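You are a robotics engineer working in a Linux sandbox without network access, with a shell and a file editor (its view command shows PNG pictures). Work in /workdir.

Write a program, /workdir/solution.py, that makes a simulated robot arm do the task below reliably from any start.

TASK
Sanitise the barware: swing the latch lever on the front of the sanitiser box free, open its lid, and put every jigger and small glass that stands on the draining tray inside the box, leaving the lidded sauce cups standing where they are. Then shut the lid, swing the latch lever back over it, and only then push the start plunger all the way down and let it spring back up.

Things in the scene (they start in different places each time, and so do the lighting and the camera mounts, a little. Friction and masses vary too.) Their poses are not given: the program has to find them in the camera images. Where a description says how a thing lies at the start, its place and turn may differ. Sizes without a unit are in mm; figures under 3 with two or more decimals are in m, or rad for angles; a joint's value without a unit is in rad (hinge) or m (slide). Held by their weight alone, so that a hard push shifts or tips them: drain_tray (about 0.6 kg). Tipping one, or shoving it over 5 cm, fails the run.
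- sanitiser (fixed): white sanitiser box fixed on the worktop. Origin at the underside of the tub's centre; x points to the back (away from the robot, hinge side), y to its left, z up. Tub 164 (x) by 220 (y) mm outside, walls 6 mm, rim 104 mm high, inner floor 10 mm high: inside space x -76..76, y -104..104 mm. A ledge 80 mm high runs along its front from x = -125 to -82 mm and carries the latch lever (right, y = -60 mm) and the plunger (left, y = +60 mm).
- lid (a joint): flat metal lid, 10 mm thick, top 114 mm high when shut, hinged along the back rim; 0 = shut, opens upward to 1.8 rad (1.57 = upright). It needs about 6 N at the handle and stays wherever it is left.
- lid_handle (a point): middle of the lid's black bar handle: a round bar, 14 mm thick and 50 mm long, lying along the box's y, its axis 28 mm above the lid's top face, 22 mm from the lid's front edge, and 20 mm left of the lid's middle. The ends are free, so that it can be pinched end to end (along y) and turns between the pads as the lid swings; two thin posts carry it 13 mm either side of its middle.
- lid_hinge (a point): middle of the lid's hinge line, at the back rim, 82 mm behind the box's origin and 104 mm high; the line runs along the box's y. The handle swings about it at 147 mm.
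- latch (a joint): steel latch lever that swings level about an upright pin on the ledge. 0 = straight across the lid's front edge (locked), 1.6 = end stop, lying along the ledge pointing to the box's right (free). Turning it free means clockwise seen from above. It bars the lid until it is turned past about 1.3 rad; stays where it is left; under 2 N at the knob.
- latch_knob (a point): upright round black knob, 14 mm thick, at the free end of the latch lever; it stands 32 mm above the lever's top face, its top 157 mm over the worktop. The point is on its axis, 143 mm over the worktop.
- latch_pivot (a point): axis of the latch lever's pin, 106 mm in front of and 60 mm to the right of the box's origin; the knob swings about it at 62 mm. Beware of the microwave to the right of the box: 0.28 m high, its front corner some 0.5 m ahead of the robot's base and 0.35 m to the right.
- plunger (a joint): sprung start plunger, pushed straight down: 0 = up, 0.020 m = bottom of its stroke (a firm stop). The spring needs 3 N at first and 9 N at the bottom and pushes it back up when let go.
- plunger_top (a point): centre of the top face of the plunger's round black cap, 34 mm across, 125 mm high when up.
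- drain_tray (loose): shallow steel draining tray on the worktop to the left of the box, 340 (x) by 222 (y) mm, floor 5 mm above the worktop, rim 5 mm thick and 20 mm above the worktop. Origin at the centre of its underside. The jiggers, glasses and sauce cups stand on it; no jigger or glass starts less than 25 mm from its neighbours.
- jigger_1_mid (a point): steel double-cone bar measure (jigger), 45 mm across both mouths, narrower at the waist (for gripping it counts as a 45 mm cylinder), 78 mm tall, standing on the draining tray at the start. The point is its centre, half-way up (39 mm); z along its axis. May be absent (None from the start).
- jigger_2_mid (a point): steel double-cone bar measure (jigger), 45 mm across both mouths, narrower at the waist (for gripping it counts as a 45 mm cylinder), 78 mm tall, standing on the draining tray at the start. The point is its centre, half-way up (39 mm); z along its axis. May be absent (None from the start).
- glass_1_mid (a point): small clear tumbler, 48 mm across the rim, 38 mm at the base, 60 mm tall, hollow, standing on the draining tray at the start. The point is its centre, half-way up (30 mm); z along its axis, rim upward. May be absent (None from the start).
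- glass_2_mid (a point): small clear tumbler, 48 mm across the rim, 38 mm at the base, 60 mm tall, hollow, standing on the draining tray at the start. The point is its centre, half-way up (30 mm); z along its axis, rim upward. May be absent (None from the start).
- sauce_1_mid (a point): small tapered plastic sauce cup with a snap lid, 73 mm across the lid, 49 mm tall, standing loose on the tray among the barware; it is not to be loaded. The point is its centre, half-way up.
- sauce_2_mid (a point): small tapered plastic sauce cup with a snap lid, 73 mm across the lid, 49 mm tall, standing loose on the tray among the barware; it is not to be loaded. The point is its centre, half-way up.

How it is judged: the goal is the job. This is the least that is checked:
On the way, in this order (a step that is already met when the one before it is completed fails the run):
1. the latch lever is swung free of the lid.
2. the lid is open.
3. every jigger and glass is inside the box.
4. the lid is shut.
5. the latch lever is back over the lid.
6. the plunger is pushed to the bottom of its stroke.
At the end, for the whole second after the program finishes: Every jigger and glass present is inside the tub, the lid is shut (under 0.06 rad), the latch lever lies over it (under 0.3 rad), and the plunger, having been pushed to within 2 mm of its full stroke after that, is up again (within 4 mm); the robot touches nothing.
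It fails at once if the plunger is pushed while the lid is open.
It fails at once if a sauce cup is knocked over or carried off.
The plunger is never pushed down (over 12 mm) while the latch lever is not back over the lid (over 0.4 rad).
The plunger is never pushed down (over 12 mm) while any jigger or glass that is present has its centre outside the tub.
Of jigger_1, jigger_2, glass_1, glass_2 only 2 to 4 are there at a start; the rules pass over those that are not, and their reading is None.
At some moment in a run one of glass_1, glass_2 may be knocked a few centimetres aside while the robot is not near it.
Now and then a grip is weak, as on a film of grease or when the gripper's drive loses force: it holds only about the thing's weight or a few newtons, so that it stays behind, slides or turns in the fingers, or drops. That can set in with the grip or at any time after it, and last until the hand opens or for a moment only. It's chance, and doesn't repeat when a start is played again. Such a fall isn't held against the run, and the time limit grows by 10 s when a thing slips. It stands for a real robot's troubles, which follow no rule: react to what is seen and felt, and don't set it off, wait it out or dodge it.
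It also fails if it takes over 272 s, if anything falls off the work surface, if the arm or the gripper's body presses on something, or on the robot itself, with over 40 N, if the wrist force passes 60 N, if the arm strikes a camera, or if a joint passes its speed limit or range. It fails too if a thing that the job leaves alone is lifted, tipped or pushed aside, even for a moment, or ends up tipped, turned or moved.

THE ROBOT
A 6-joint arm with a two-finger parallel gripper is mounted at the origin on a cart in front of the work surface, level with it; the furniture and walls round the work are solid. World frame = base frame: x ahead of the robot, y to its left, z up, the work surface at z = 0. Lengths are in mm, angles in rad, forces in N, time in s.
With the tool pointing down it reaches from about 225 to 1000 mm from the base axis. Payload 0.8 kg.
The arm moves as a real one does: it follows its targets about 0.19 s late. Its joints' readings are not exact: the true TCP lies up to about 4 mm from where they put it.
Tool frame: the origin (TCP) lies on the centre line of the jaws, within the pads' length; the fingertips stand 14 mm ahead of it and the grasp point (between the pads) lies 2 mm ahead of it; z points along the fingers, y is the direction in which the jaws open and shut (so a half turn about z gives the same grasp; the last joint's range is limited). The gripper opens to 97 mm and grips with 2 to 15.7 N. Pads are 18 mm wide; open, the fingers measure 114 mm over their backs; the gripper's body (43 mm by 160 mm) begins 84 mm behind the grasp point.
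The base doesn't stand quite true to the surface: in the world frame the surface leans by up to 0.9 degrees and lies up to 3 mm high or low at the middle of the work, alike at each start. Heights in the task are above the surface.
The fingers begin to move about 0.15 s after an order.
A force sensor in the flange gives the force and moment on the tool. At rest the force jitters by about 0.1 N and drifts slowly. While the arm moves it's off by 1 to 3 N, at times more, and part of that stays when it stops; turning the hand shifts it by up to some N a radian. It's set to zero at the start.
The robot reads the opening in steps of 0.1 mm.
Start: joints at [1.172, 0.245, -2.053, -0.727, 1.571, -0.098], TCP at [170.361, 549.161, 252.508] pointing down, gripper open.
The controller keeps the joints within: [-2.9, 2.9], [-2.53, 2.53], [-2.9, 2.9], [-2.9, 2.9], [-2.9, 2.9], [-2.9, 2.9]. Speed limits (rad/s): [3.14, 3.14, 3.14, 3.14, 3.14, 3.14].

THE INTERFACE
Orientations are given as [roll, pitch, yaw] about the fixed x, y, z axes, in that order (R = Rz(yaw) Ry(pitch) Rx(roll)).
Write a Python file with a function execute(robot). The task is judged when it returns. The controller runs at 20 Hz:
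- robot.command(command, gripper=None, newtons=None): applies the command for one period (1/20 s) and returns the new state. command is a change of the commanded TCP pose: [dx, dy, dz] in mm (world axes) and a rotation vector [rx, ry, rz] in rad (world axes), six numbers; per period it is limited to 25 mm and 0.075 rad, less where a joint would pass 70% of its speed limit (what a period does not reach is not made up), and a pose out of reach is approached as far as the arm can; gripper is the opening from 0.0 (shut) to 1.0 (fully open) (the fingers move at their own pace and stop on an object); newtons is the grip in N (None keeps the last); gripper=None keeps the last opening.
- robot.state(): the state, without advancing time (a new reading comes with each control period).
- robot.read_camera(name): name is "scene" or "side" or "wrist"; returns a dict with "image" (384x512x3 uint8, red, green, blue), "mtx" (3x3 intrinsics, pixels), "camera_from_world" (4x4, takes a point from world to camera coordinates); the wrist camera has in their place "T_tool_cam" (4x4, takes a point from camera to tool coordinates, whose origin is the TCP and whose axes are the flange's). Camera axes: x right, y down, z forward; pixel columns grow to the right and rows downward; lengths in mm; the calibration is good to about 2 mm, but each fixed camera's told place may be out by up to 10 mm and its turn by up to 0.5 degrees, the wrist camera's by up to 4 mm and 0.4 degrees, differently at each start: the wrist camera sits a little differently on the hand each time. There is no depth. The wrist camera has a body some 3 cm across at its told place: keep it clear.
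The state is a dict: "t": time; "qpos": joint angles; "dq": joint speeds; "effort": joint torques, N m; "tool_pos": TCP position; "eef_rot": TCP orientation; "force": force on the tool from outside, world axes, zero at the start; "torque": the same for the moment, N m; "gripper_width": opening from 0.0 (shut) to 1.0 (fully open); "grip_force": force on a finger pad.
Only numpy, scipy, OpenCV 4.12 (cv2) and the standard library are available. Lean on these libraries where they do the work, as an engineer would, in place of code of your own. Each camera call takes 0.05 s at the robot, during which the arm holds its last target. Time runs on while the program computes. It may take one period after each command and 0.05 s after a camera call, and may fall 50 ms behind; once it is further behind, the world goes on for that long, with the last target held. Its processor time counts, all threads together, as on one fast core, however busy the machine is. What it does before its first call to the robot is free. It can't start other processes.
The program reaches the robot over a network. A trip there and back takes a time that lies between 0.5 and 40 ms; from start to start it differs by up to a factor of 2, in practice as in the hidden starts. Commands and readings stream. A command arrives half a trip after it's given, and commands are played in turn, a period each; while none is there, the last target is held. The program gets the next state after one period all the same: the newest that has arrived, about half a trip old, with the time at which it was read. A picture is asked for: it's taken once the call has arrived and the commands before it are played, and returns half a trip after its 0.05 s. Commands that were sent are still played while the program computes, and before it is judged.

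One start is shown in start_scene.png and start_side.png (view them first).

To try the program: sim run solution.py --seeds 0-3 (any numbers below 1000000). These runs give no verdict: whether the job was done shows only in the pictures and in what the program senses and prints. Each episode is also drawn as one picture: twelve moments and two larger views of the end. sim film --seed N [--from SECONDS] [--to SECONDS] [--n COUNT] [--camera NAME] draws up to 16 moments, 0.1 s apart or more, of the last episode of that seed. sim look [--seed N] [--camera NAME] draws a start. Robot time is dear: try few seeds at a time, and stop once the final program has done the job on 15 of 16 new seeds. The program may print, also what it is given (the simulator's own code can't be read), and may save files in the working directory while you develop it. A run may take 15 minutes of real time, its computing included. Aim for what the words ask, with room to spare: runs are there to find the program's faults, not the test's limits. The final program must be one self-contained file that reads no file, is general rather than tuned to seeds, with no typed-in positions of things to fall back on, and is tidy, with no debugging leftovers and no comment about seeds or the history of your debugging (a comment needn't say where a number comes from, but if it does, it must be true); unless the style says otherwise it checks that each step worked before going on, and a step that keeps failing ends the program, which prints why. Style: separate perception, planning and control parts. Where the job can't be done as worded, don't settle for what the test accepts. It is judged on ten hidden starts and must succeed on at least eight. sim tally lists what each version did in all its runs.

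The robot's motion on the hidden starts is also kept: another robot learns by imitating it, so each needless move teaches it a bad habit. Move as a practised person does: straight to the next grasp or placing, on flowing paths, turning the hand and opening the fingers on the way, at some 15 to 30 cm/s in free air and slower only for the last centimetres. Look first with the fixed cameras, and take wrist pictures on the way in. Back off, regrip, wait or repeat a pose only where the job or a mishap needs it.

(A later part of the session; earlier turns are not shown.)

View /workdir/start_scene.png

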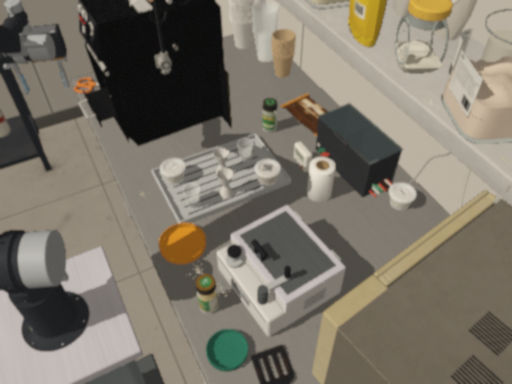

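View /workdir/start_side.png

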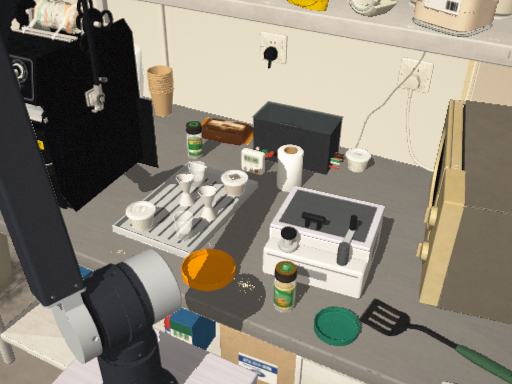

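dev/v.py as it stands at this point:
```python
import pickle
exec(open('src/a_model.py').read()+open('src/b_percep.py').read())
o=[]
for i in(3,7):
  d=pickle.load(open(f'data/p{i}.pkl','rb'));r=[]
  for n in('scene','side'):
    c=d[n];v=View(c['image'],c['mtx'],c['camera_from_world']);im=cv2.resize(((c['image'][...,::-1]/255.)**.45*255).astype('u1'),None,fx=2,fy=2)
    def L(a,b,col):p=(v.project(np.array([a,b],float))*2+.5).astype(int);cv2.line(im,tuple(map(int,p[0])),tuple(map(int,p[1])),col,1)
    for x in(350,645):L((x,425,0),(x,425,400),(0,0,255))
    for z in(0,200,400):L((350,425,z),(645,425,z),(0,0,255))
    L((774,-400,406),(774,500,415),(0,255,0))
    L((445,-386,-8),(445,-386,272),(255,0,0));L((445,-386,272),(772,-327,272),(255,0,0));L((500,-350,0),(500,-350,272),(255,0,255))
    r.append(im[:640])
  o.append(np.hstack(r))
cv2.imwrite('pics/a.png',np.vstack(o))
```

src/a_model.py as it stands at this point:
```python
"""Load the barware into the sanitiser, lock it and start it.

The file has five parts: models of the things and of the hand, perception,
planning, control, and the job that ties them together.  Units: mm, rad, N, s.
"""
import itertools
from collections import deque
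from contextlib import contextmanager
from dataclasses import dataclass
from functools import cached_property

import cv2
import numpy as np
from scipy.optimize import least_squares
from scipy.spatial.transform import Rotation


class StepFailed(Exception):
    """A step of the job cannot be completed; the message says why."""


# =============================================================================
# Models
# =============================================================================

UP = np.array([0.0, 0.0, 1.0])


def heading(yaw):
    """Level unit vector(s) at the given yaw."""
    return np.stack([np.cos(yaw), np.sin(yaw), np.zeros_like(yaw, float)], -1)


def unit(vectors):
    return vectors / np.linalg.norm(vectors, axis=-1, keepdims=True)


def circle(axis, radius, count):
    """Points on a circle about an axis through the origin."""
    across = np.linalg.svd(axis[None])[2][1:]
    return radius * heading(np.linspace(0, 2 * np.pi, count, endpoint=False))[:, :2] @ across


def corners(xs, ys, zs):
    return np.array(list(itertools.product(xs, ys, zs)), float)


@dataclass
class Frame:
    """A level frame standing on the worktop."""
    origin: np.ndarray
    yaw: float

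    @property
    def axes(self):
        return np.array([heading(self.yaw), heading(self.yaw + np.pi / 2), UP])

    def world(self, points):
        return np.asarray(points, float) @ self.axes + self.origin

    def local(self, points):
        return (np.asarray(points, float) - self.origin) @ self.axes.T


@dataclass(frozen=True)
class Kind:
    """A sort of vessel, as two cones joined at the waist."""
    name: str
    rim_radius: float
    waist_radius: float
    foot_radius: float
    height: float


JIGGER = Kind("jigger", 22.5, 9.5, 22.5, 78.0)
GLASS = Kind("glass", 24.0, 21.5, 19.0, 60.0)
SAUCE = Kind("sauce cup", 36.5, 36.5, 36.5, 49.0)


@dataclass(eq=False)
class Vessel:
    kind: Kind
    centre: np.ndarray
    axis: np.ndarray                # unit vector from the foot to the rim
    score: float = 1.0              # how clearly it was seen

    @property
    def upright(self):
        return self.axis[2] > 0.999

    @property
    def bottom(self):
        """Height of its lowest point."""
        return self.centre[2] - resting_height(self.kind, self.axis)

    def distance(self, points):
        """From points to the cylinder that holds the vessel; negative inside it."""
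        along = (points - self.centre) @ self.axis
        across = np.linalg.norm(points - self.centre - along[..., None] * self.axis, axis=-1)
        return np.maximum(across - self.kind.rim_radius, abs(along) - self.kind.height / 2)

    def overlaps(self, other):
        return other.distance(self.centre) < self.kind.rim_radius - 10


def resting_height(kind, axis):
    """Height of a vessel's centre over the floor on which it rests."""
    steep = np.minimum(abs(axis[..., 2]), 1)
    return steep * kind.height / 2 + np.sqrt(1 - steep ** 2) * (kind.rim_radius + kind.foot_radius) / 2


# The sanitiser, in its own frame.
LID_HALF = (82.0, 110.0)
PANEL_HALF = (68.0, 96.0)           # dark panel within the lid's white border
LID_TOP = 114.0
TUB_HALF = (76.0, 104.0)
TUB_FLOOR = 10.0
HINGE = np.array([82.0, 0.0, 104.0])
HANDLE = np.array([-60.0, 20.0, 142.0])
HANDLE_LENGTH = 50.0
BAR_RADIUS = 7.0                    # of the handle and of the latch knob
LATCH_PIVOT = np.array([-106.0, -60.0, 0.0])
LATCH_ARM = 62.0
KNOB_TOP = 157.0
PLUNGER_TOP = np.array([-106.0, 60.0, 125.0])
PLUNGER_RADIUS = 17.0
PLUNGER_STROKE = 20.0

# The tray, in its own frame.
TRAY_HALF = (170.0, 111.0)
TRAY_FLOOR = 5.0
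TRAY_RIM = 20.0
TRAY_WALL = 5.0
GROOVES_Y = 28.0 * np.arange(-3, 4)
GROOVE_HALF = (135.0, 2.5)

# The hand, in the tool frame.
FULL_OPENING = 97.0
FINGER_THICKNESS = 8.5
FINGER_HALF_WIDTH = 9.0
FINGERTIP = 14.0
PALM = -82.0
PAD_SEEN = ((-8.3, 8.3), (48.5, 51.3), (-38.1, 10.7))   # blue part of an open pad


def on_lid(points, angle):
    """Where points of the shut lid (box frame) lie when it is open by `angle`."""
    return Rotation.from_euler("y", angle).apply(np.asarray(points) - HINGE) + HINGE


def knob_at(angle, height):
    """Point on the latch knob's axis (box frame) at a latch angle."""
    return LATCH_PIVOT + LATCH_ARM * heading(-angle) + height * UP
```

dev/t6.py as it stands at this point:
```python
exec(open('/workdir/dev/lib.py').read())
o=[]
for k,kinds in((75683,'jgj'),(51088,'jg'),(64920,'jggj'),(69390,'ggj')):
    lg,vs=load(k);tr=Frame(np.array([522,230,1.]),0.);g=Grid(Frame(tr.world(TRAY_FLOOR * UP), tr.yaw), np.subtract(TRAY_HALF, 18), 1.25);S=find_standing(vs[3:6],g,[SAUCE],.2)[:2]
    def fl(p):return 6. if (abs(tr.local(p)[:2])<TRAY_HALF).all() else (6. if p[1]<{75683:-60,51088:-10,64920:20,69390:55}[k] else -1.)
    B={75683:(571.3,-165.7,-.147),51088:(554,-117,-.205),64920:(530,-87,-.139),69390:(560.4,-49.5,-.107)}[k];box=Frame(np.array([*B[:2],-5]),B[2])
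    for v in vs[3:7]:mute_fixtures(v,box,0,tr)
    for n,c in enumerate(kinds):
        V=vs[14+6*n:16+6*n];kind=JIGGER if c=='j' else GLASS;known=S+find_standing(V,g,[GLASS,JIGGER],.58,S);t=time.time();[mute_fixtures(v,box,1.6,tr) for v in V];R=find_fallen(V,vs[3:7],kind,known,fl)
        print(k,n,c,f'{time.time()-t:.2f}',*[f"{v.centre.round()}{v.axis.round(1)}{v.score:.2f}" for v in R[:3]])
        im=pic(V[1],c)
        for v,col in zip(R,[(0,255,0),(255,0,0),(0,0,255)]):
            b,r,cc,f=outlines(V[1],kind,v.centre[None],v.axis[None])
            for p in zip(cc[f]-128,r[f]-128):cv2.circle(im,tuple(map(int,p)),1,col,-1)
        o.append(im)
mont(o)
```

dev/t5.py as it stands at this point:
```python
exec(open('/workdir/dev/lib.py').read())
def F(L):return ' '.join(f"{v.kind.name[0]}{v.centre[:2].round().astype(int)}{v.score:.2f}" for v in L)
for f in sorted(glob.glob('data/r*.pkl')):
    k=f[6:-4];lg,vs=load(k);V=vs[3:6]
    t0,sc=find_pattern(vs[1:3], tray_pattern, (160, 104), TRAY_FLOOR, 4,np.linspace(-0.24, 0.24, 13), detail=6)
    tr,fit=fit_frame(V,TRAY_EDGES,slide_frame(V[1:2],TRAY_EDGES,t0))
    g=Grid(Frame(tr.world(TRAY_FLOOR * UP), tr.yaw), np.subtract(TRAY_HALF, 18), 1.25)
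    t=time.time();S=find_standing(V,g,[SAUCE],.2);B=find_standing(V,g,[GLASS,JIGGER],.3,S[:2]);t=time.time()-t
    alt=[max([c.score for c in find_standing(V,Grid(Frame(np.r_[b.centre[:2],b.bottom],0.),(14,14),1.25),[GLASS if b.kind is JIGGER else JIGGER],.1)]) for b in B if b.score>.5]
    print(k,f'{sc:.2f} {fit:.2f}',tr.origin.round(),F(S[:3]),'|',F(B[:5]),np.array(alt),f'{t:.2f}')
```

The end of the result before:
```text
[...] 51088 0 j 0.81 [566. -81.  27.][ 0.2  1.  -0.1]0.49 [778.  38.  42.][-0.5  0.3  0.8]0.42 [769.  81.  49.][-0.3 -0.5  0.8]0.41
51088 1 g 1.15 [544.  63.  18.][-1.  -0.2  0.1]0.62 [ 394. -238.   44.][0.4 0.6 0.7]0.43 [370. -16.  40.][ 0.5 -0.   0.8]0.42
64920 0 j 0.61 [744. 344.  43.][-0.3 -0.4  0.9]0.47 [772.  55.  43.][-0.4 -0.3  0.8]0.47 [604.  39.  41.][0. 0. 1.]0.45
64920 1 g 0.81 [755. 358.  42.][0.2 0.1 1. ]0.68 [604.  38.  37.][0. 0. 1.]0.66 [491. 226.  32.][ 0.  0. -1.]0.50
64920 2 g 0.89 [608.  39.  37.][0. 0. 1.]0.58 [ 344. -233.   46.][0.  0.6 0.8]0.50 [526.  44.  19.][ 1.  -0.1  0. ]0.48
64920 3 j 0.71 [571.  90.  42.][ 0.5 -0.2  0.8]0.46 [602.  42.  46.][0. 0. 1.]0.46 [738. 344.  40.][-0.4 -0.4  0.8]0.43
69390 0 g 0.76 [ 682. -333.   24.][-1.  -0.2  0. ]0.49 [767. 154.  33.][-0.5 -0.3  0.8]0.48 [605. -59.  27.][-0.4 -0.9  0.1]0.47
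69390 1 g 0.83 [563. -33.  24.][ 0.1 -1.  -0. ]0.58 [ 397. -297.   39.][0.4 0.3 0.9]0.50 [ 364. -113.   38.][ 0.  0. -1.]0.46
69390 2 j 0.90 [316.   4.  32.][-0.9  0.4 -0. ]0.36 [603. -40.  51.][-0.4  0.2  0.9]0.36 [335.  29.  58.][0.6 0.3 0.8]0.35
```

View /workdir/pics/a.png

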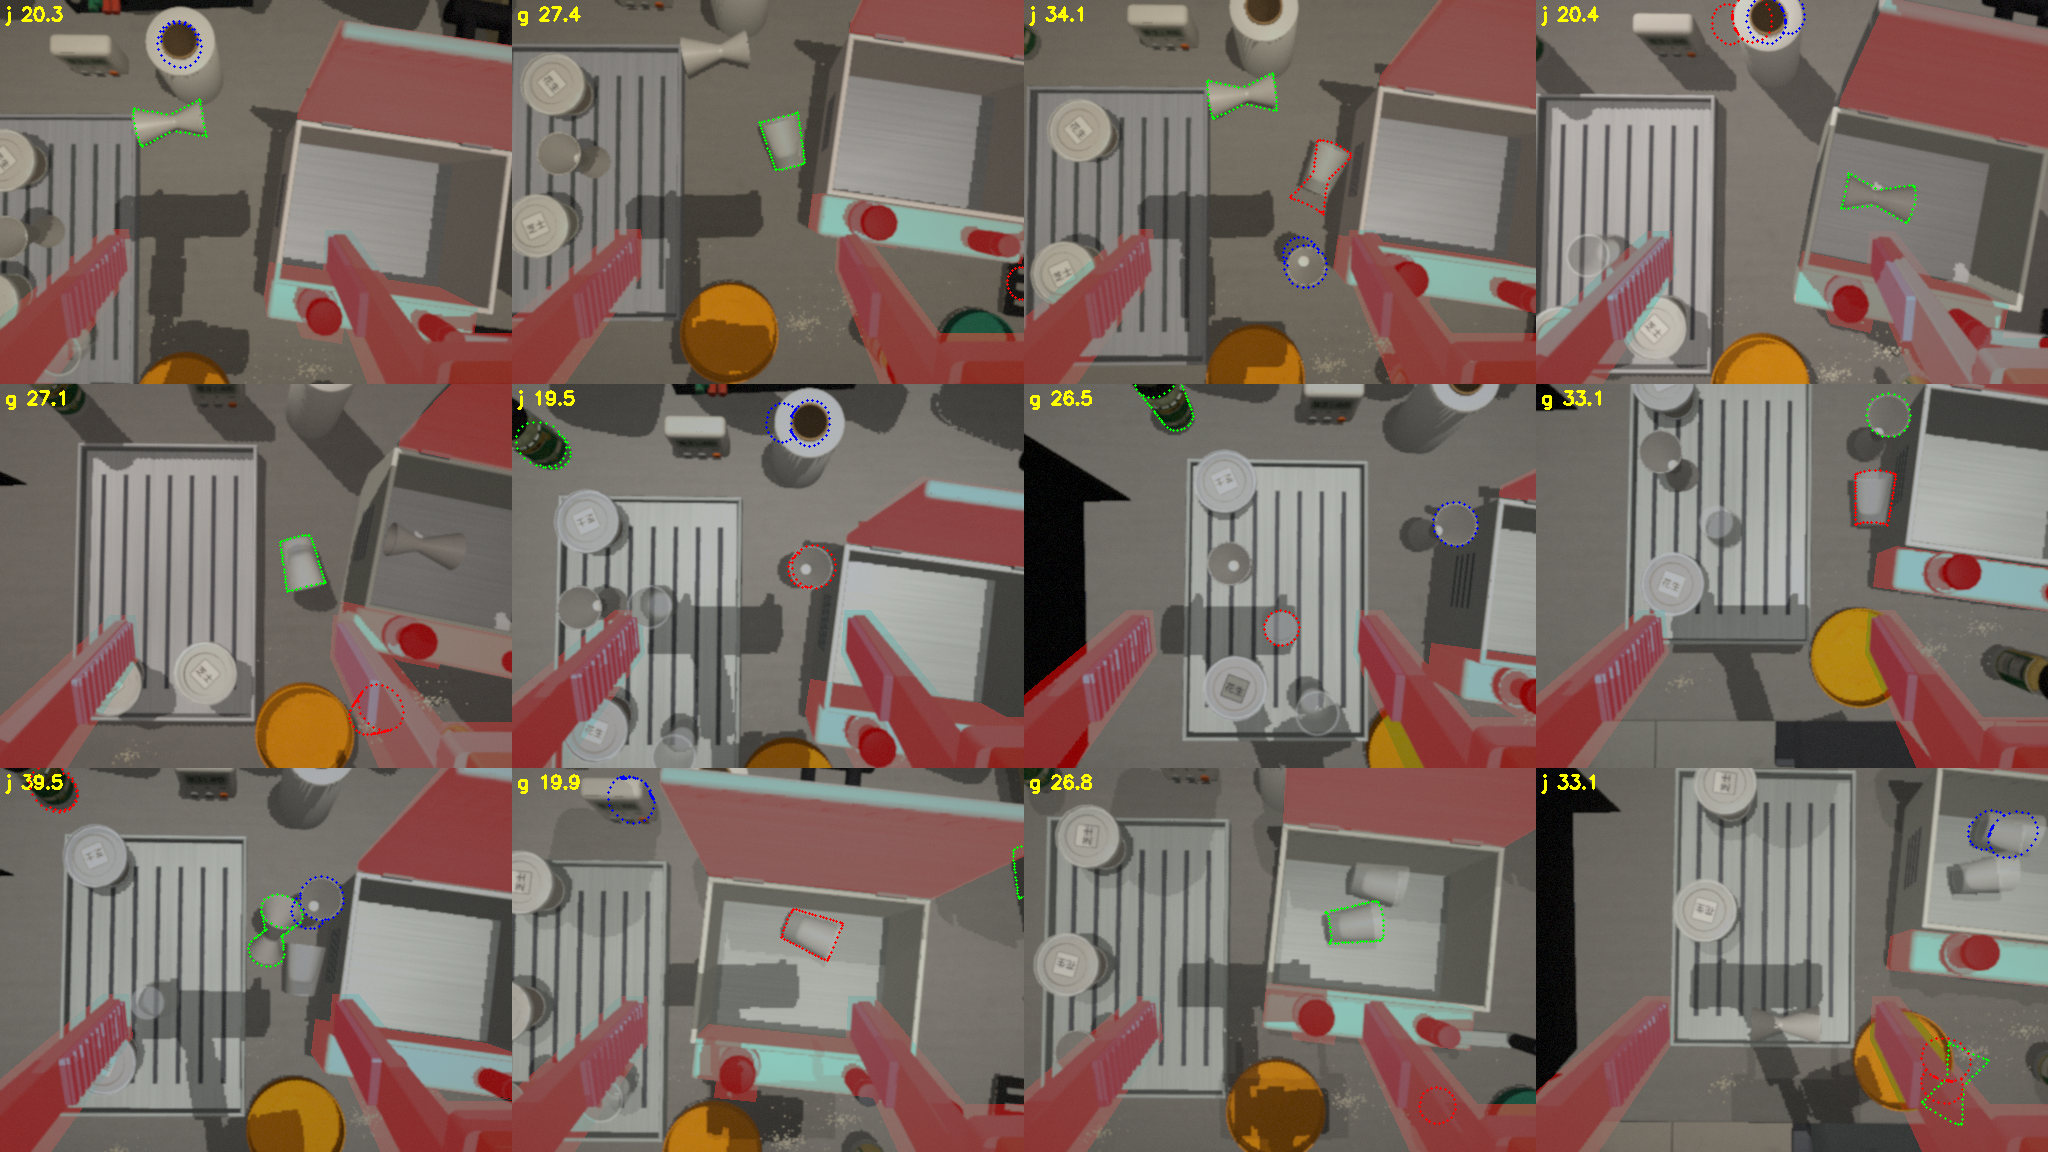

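```bash
cd /workdir; python3 - <<'E'
s=open('src/b_percep.py').read()
i=s.index("def find_fallen");j=s.index("def track(")
s=s[:i]+'''class Changes:
    """Where the fixed cameras' pictures differ from those at the start."""

    def __init__(self, before, now, box, lid_angle):
        self.views, self.shares = now, []
        for old, new in zip(before, now):
            difference = cv2.GaussianBlur(new.grey - old.grey, (0, 0), 1.0)
            changed = abs(difference - np.median(difference)) > 0.05
            new.hide(box.world(corners((-125, 82), (-110, 110), (0, 104))))
            new.hide(box.world(on_lid(LID_CORNERS, lid_angle)))
            self.shares.append(cv2.blur(np.float32(changed | np.isnan(new.grey)), (15, 15)))

    def possible_at(self, point):
        """False if a camera has a clear view of the point, and nothing new is there."""
        for view, share in zip(self.views, self.shares):
            if cv2.getRectSubPix(share, (1, 1), tuple(view.project(point)))[0, 0] < 0.15:
                return False
        return True


def colourless(view, point):
    """Whether the picture is neither coloured nor black round a point, as steel and glass are."""
    patch = cv2.getRectSubPix(view.image, (15, 15), tuple(view.project(point))).astype(float)
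    white = np.median(view.image[::8, ::8], (0, 1))
    patch *= white.mean() / white
    return np.mean((np.ptp(patch, axis=2) < 0.25 * patch.max(2)) & (patch.max(2) > 32)) > 0.7


def find_fallen(views, kind, known, floor_at, possible_at):
    """Poses in which a vessel of this kind, other than the known ones, is seen; best first."""
    fits = []
    for view in views:
        candidates = [rough for rough in sweep_for_vessel(view, kind, floor_at) if possible_at(rough.centre)]
        plausible = (rough for rough in distinct(candidates, known) if colourless(view, rough.centre))
        for rough in itertools.islice(plausible, 6):
            tip = 0.0 if abs(rough.axis[2]) == 1 else 0.1
            fits.append(fit_vessel(views, rough, [2.5, 2.5, 3, tip, tip, 1.5 * tip], floor_at))
    return distinct(fits, known)


'''+s[j:]
s=s.replace("on_lid(corners((-82, 82), (-110, 110), (104, 114)), lid_angle)","on_lid(LID_CORNERS, lid_angle)")
open('src/b_percep.py','w').write(s)
s=open('src/a_model.py').read()
s=s.replace("TUB_HALF =","LID_CORNERS = corners((-82, 82), (-110, 110), (104, LID_TOP))\nTUB_HALF =")
open('src/a_model.py','w').write(s)
s=open('dev/t6.py').read()
s=s.replace("    for v in vs[3:7]:mute_fixtures(v,box,0,tr)\n","    prev=[]\n").replace("R=find_fallen(V,vs[3:7],kind,known,fl)","ch=Changes(vs[1:3],vs[16+6*n:18+6*n],box,1.6);R=find_fallen(V,kind,known+prev,fl,lambda p:fl(p)>0 or ch.possible_at(p));prev+=R[:1]")
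open('dev/t6.py','w').write(s)
E
python3 dev/t6.py
cat > dev/t7.py <<'E'
exec(open('/workdir/dev/lib.py').read())
D=[]
for f in sorted(glob.glob('data/r*.pkl')):
    k=f[6:-4];lg,vs=load(k);V=vs[3:6]
    tr,fit=fit_frame(V,TRAY_EDGES,Frame(np.array([521,230,0.]),0.));g=Grid(Frame(tr.world(TRAY_FLOOR * UP), tr.yaw), np.subtract(TRAY_HALF, 18), 1.25);D.append((V,g))
for r in(34.5,35.5,36.5,37.5):
  for h in(43,46,49):
    s=np.array([[v.score for v in find_standing(V,g,[Kind('s',r,r,r,h)],.2)[:3]] for V,g in D]);print(r,h,s.mean(0),s[:,1].min().round(2),s[:,2].max().round(2))
for K,hs,rs in((JIGGER,(75,78,81),(21.5,22,22.5,23)),(GLASS,(57,60,63),(23,23.5,24,24.5))):
  T=[[v for v in find_standing(V,g,[GLASS,JIGGER],.5,find_standing(V,g,[SAUCE],.4)[:2]) if v.kind is K] for V,g in D]
  for h in hs:print(K.name,h,np.array([np.mean([find_standing(V,Grid(Frame(np.r_[b.centre[:2],b.bottom],0.),(8,8),1.25),[Kind('s',r,r,r,h)],.1)[0].score for (V,g),t in zip(D,T) for b in t]) for r in rs]))
E
python3 dev/t7.py
```

```text
75683 0 j 0.88 [681.  76.  24.][-0.2  1.   0.1]0.53 [414.  57.  27.][0.2 1.  0.3]0.39 [570.   3.  35.][0. 0. 1.]0.33
75683 1 g 0.86 [571.  -6.  23.][0.9 0.2 0.2]0.58 [ 409. -378.   40.][0.3 0.5 0.8]0.49 [ 391. -225.   44.][0.3 0.6 0.8]0.40
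75683 2 j 0.69 [482.   4.  35.][0. 0. 1.]0.52 [404.  87.  24.][-0.3  0.9  0.2]0.34 [654. -35.  19.][-1.   0.2  0. ]0.32
51088 0 j 0.57 [566. -81.  27.][ 0.2  1.  -0.1]0.49 [781.  53.  49.][-0.3 -0.6  0.8]0.37 [695. -10.  51.][-0.5  0.3  0.8]0.33
51088 1 g 0.78 [544.  63.  18.][-1.  -0.2  0.1]0.62 [ 394. -238.   44.][0.4 0.6 0.7]0.43 [370. -16.  40.][ 0.5 -0.   0.8]0.42
64920 0 j 0.61 [604.  39.  41.][0. 0. 1.]0.45 [ 747. -231.   47.][0.  0.6 0.8]0.37 [807. 112.  24.][ 0.3  1.  -0. ]0.34
64920 1 g 0.83 [491. 226.  32.][ 0.  0. -1.]0.50 [732.  74.  32.][-0.6 -0.   0.8]0.42 [594.  75.  29.][ 0.  0. -1.]0.40
64920 2 g 0.83 [527.  43.  20.][ 1.  -0.   0.1]0.49 [239.  59.  21.][-0.   1.   0.1]0.44 [241. -13.  28.][-0.1  1.   0.2]0.43
64920 3 j 0.62 [571.  90.  42.][ 0.5 -0.2  0.8]0.46 [726.  85.  42.][-0.5 -0.3  0.8]0.32 [747.  52.  19.][0.3 0.9 0. ]0.31
69390 0 g 0.72 [ 682. -333.   24.][-1.  -0.2  0. ]0.49 [605. -59.  27.][-0.4 -0.9  0.1]0.47 [548. -22.  25.][ 1.  0. -0.]0.44
69390 1 g 0.78 [563. -33.  24.][ 0.1 -1.  -0. ]0.58 [ 364. -113.   38.][ 0.  0. -1.]0.46 [612. -62.  28.][-0.2 -1.   0.1]0.43
69390 2 j 0.60 [383. 204.  32.][-0.   1.   0.1]0.39 [316.   4.  32.][-0.9  0.4 -0. ]0.36 [603. -40.  51.][-0.4  0.2  0.9]0.36
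34.5 43 [0.89 0.86 0.39] 0.75 0.42
34.5 46 [0.88 0.86 0.39] 0.74 0.43
34.5 49 [0.86 0.83 0.39] 0.71 0.43
35.5 43 [0.79 0.74 0.38] 0.64 0.42
35.5 46 [0.78 0.73 0.38] 0.62 0.43
35.5 49 [0.76 0.7  0.38] 0.59 0.42
36.5 43 [0.74 0.69 0.37] 0.58 0.41
36.5 46 [0.73 0.67 0.37] 0.57 0.42
36.5 49 [0.71 0.64 0.37] 0.55 0.41
37.5 43 [0.66 0.62 0.37] 0.54 0.42
37.5 46 [0.64 0.6  0.37] 0.52 0.41
37.5 49 [0.62 0.58 0.37] 0.51 0.41
jigger 75 [0.74 0.74 0.74 0.71]
jigger 78 [0.76 0.76 0.75 0.71]
jigger 81 [0.76 0.76 0.74 0.69]
glass 57 [0.81 0.8  0.75 0.67]
glass 60 [0.8  0.79 0.72 0.64]
glass 63 [0.77 0.75 0.68 0.6 ]
```

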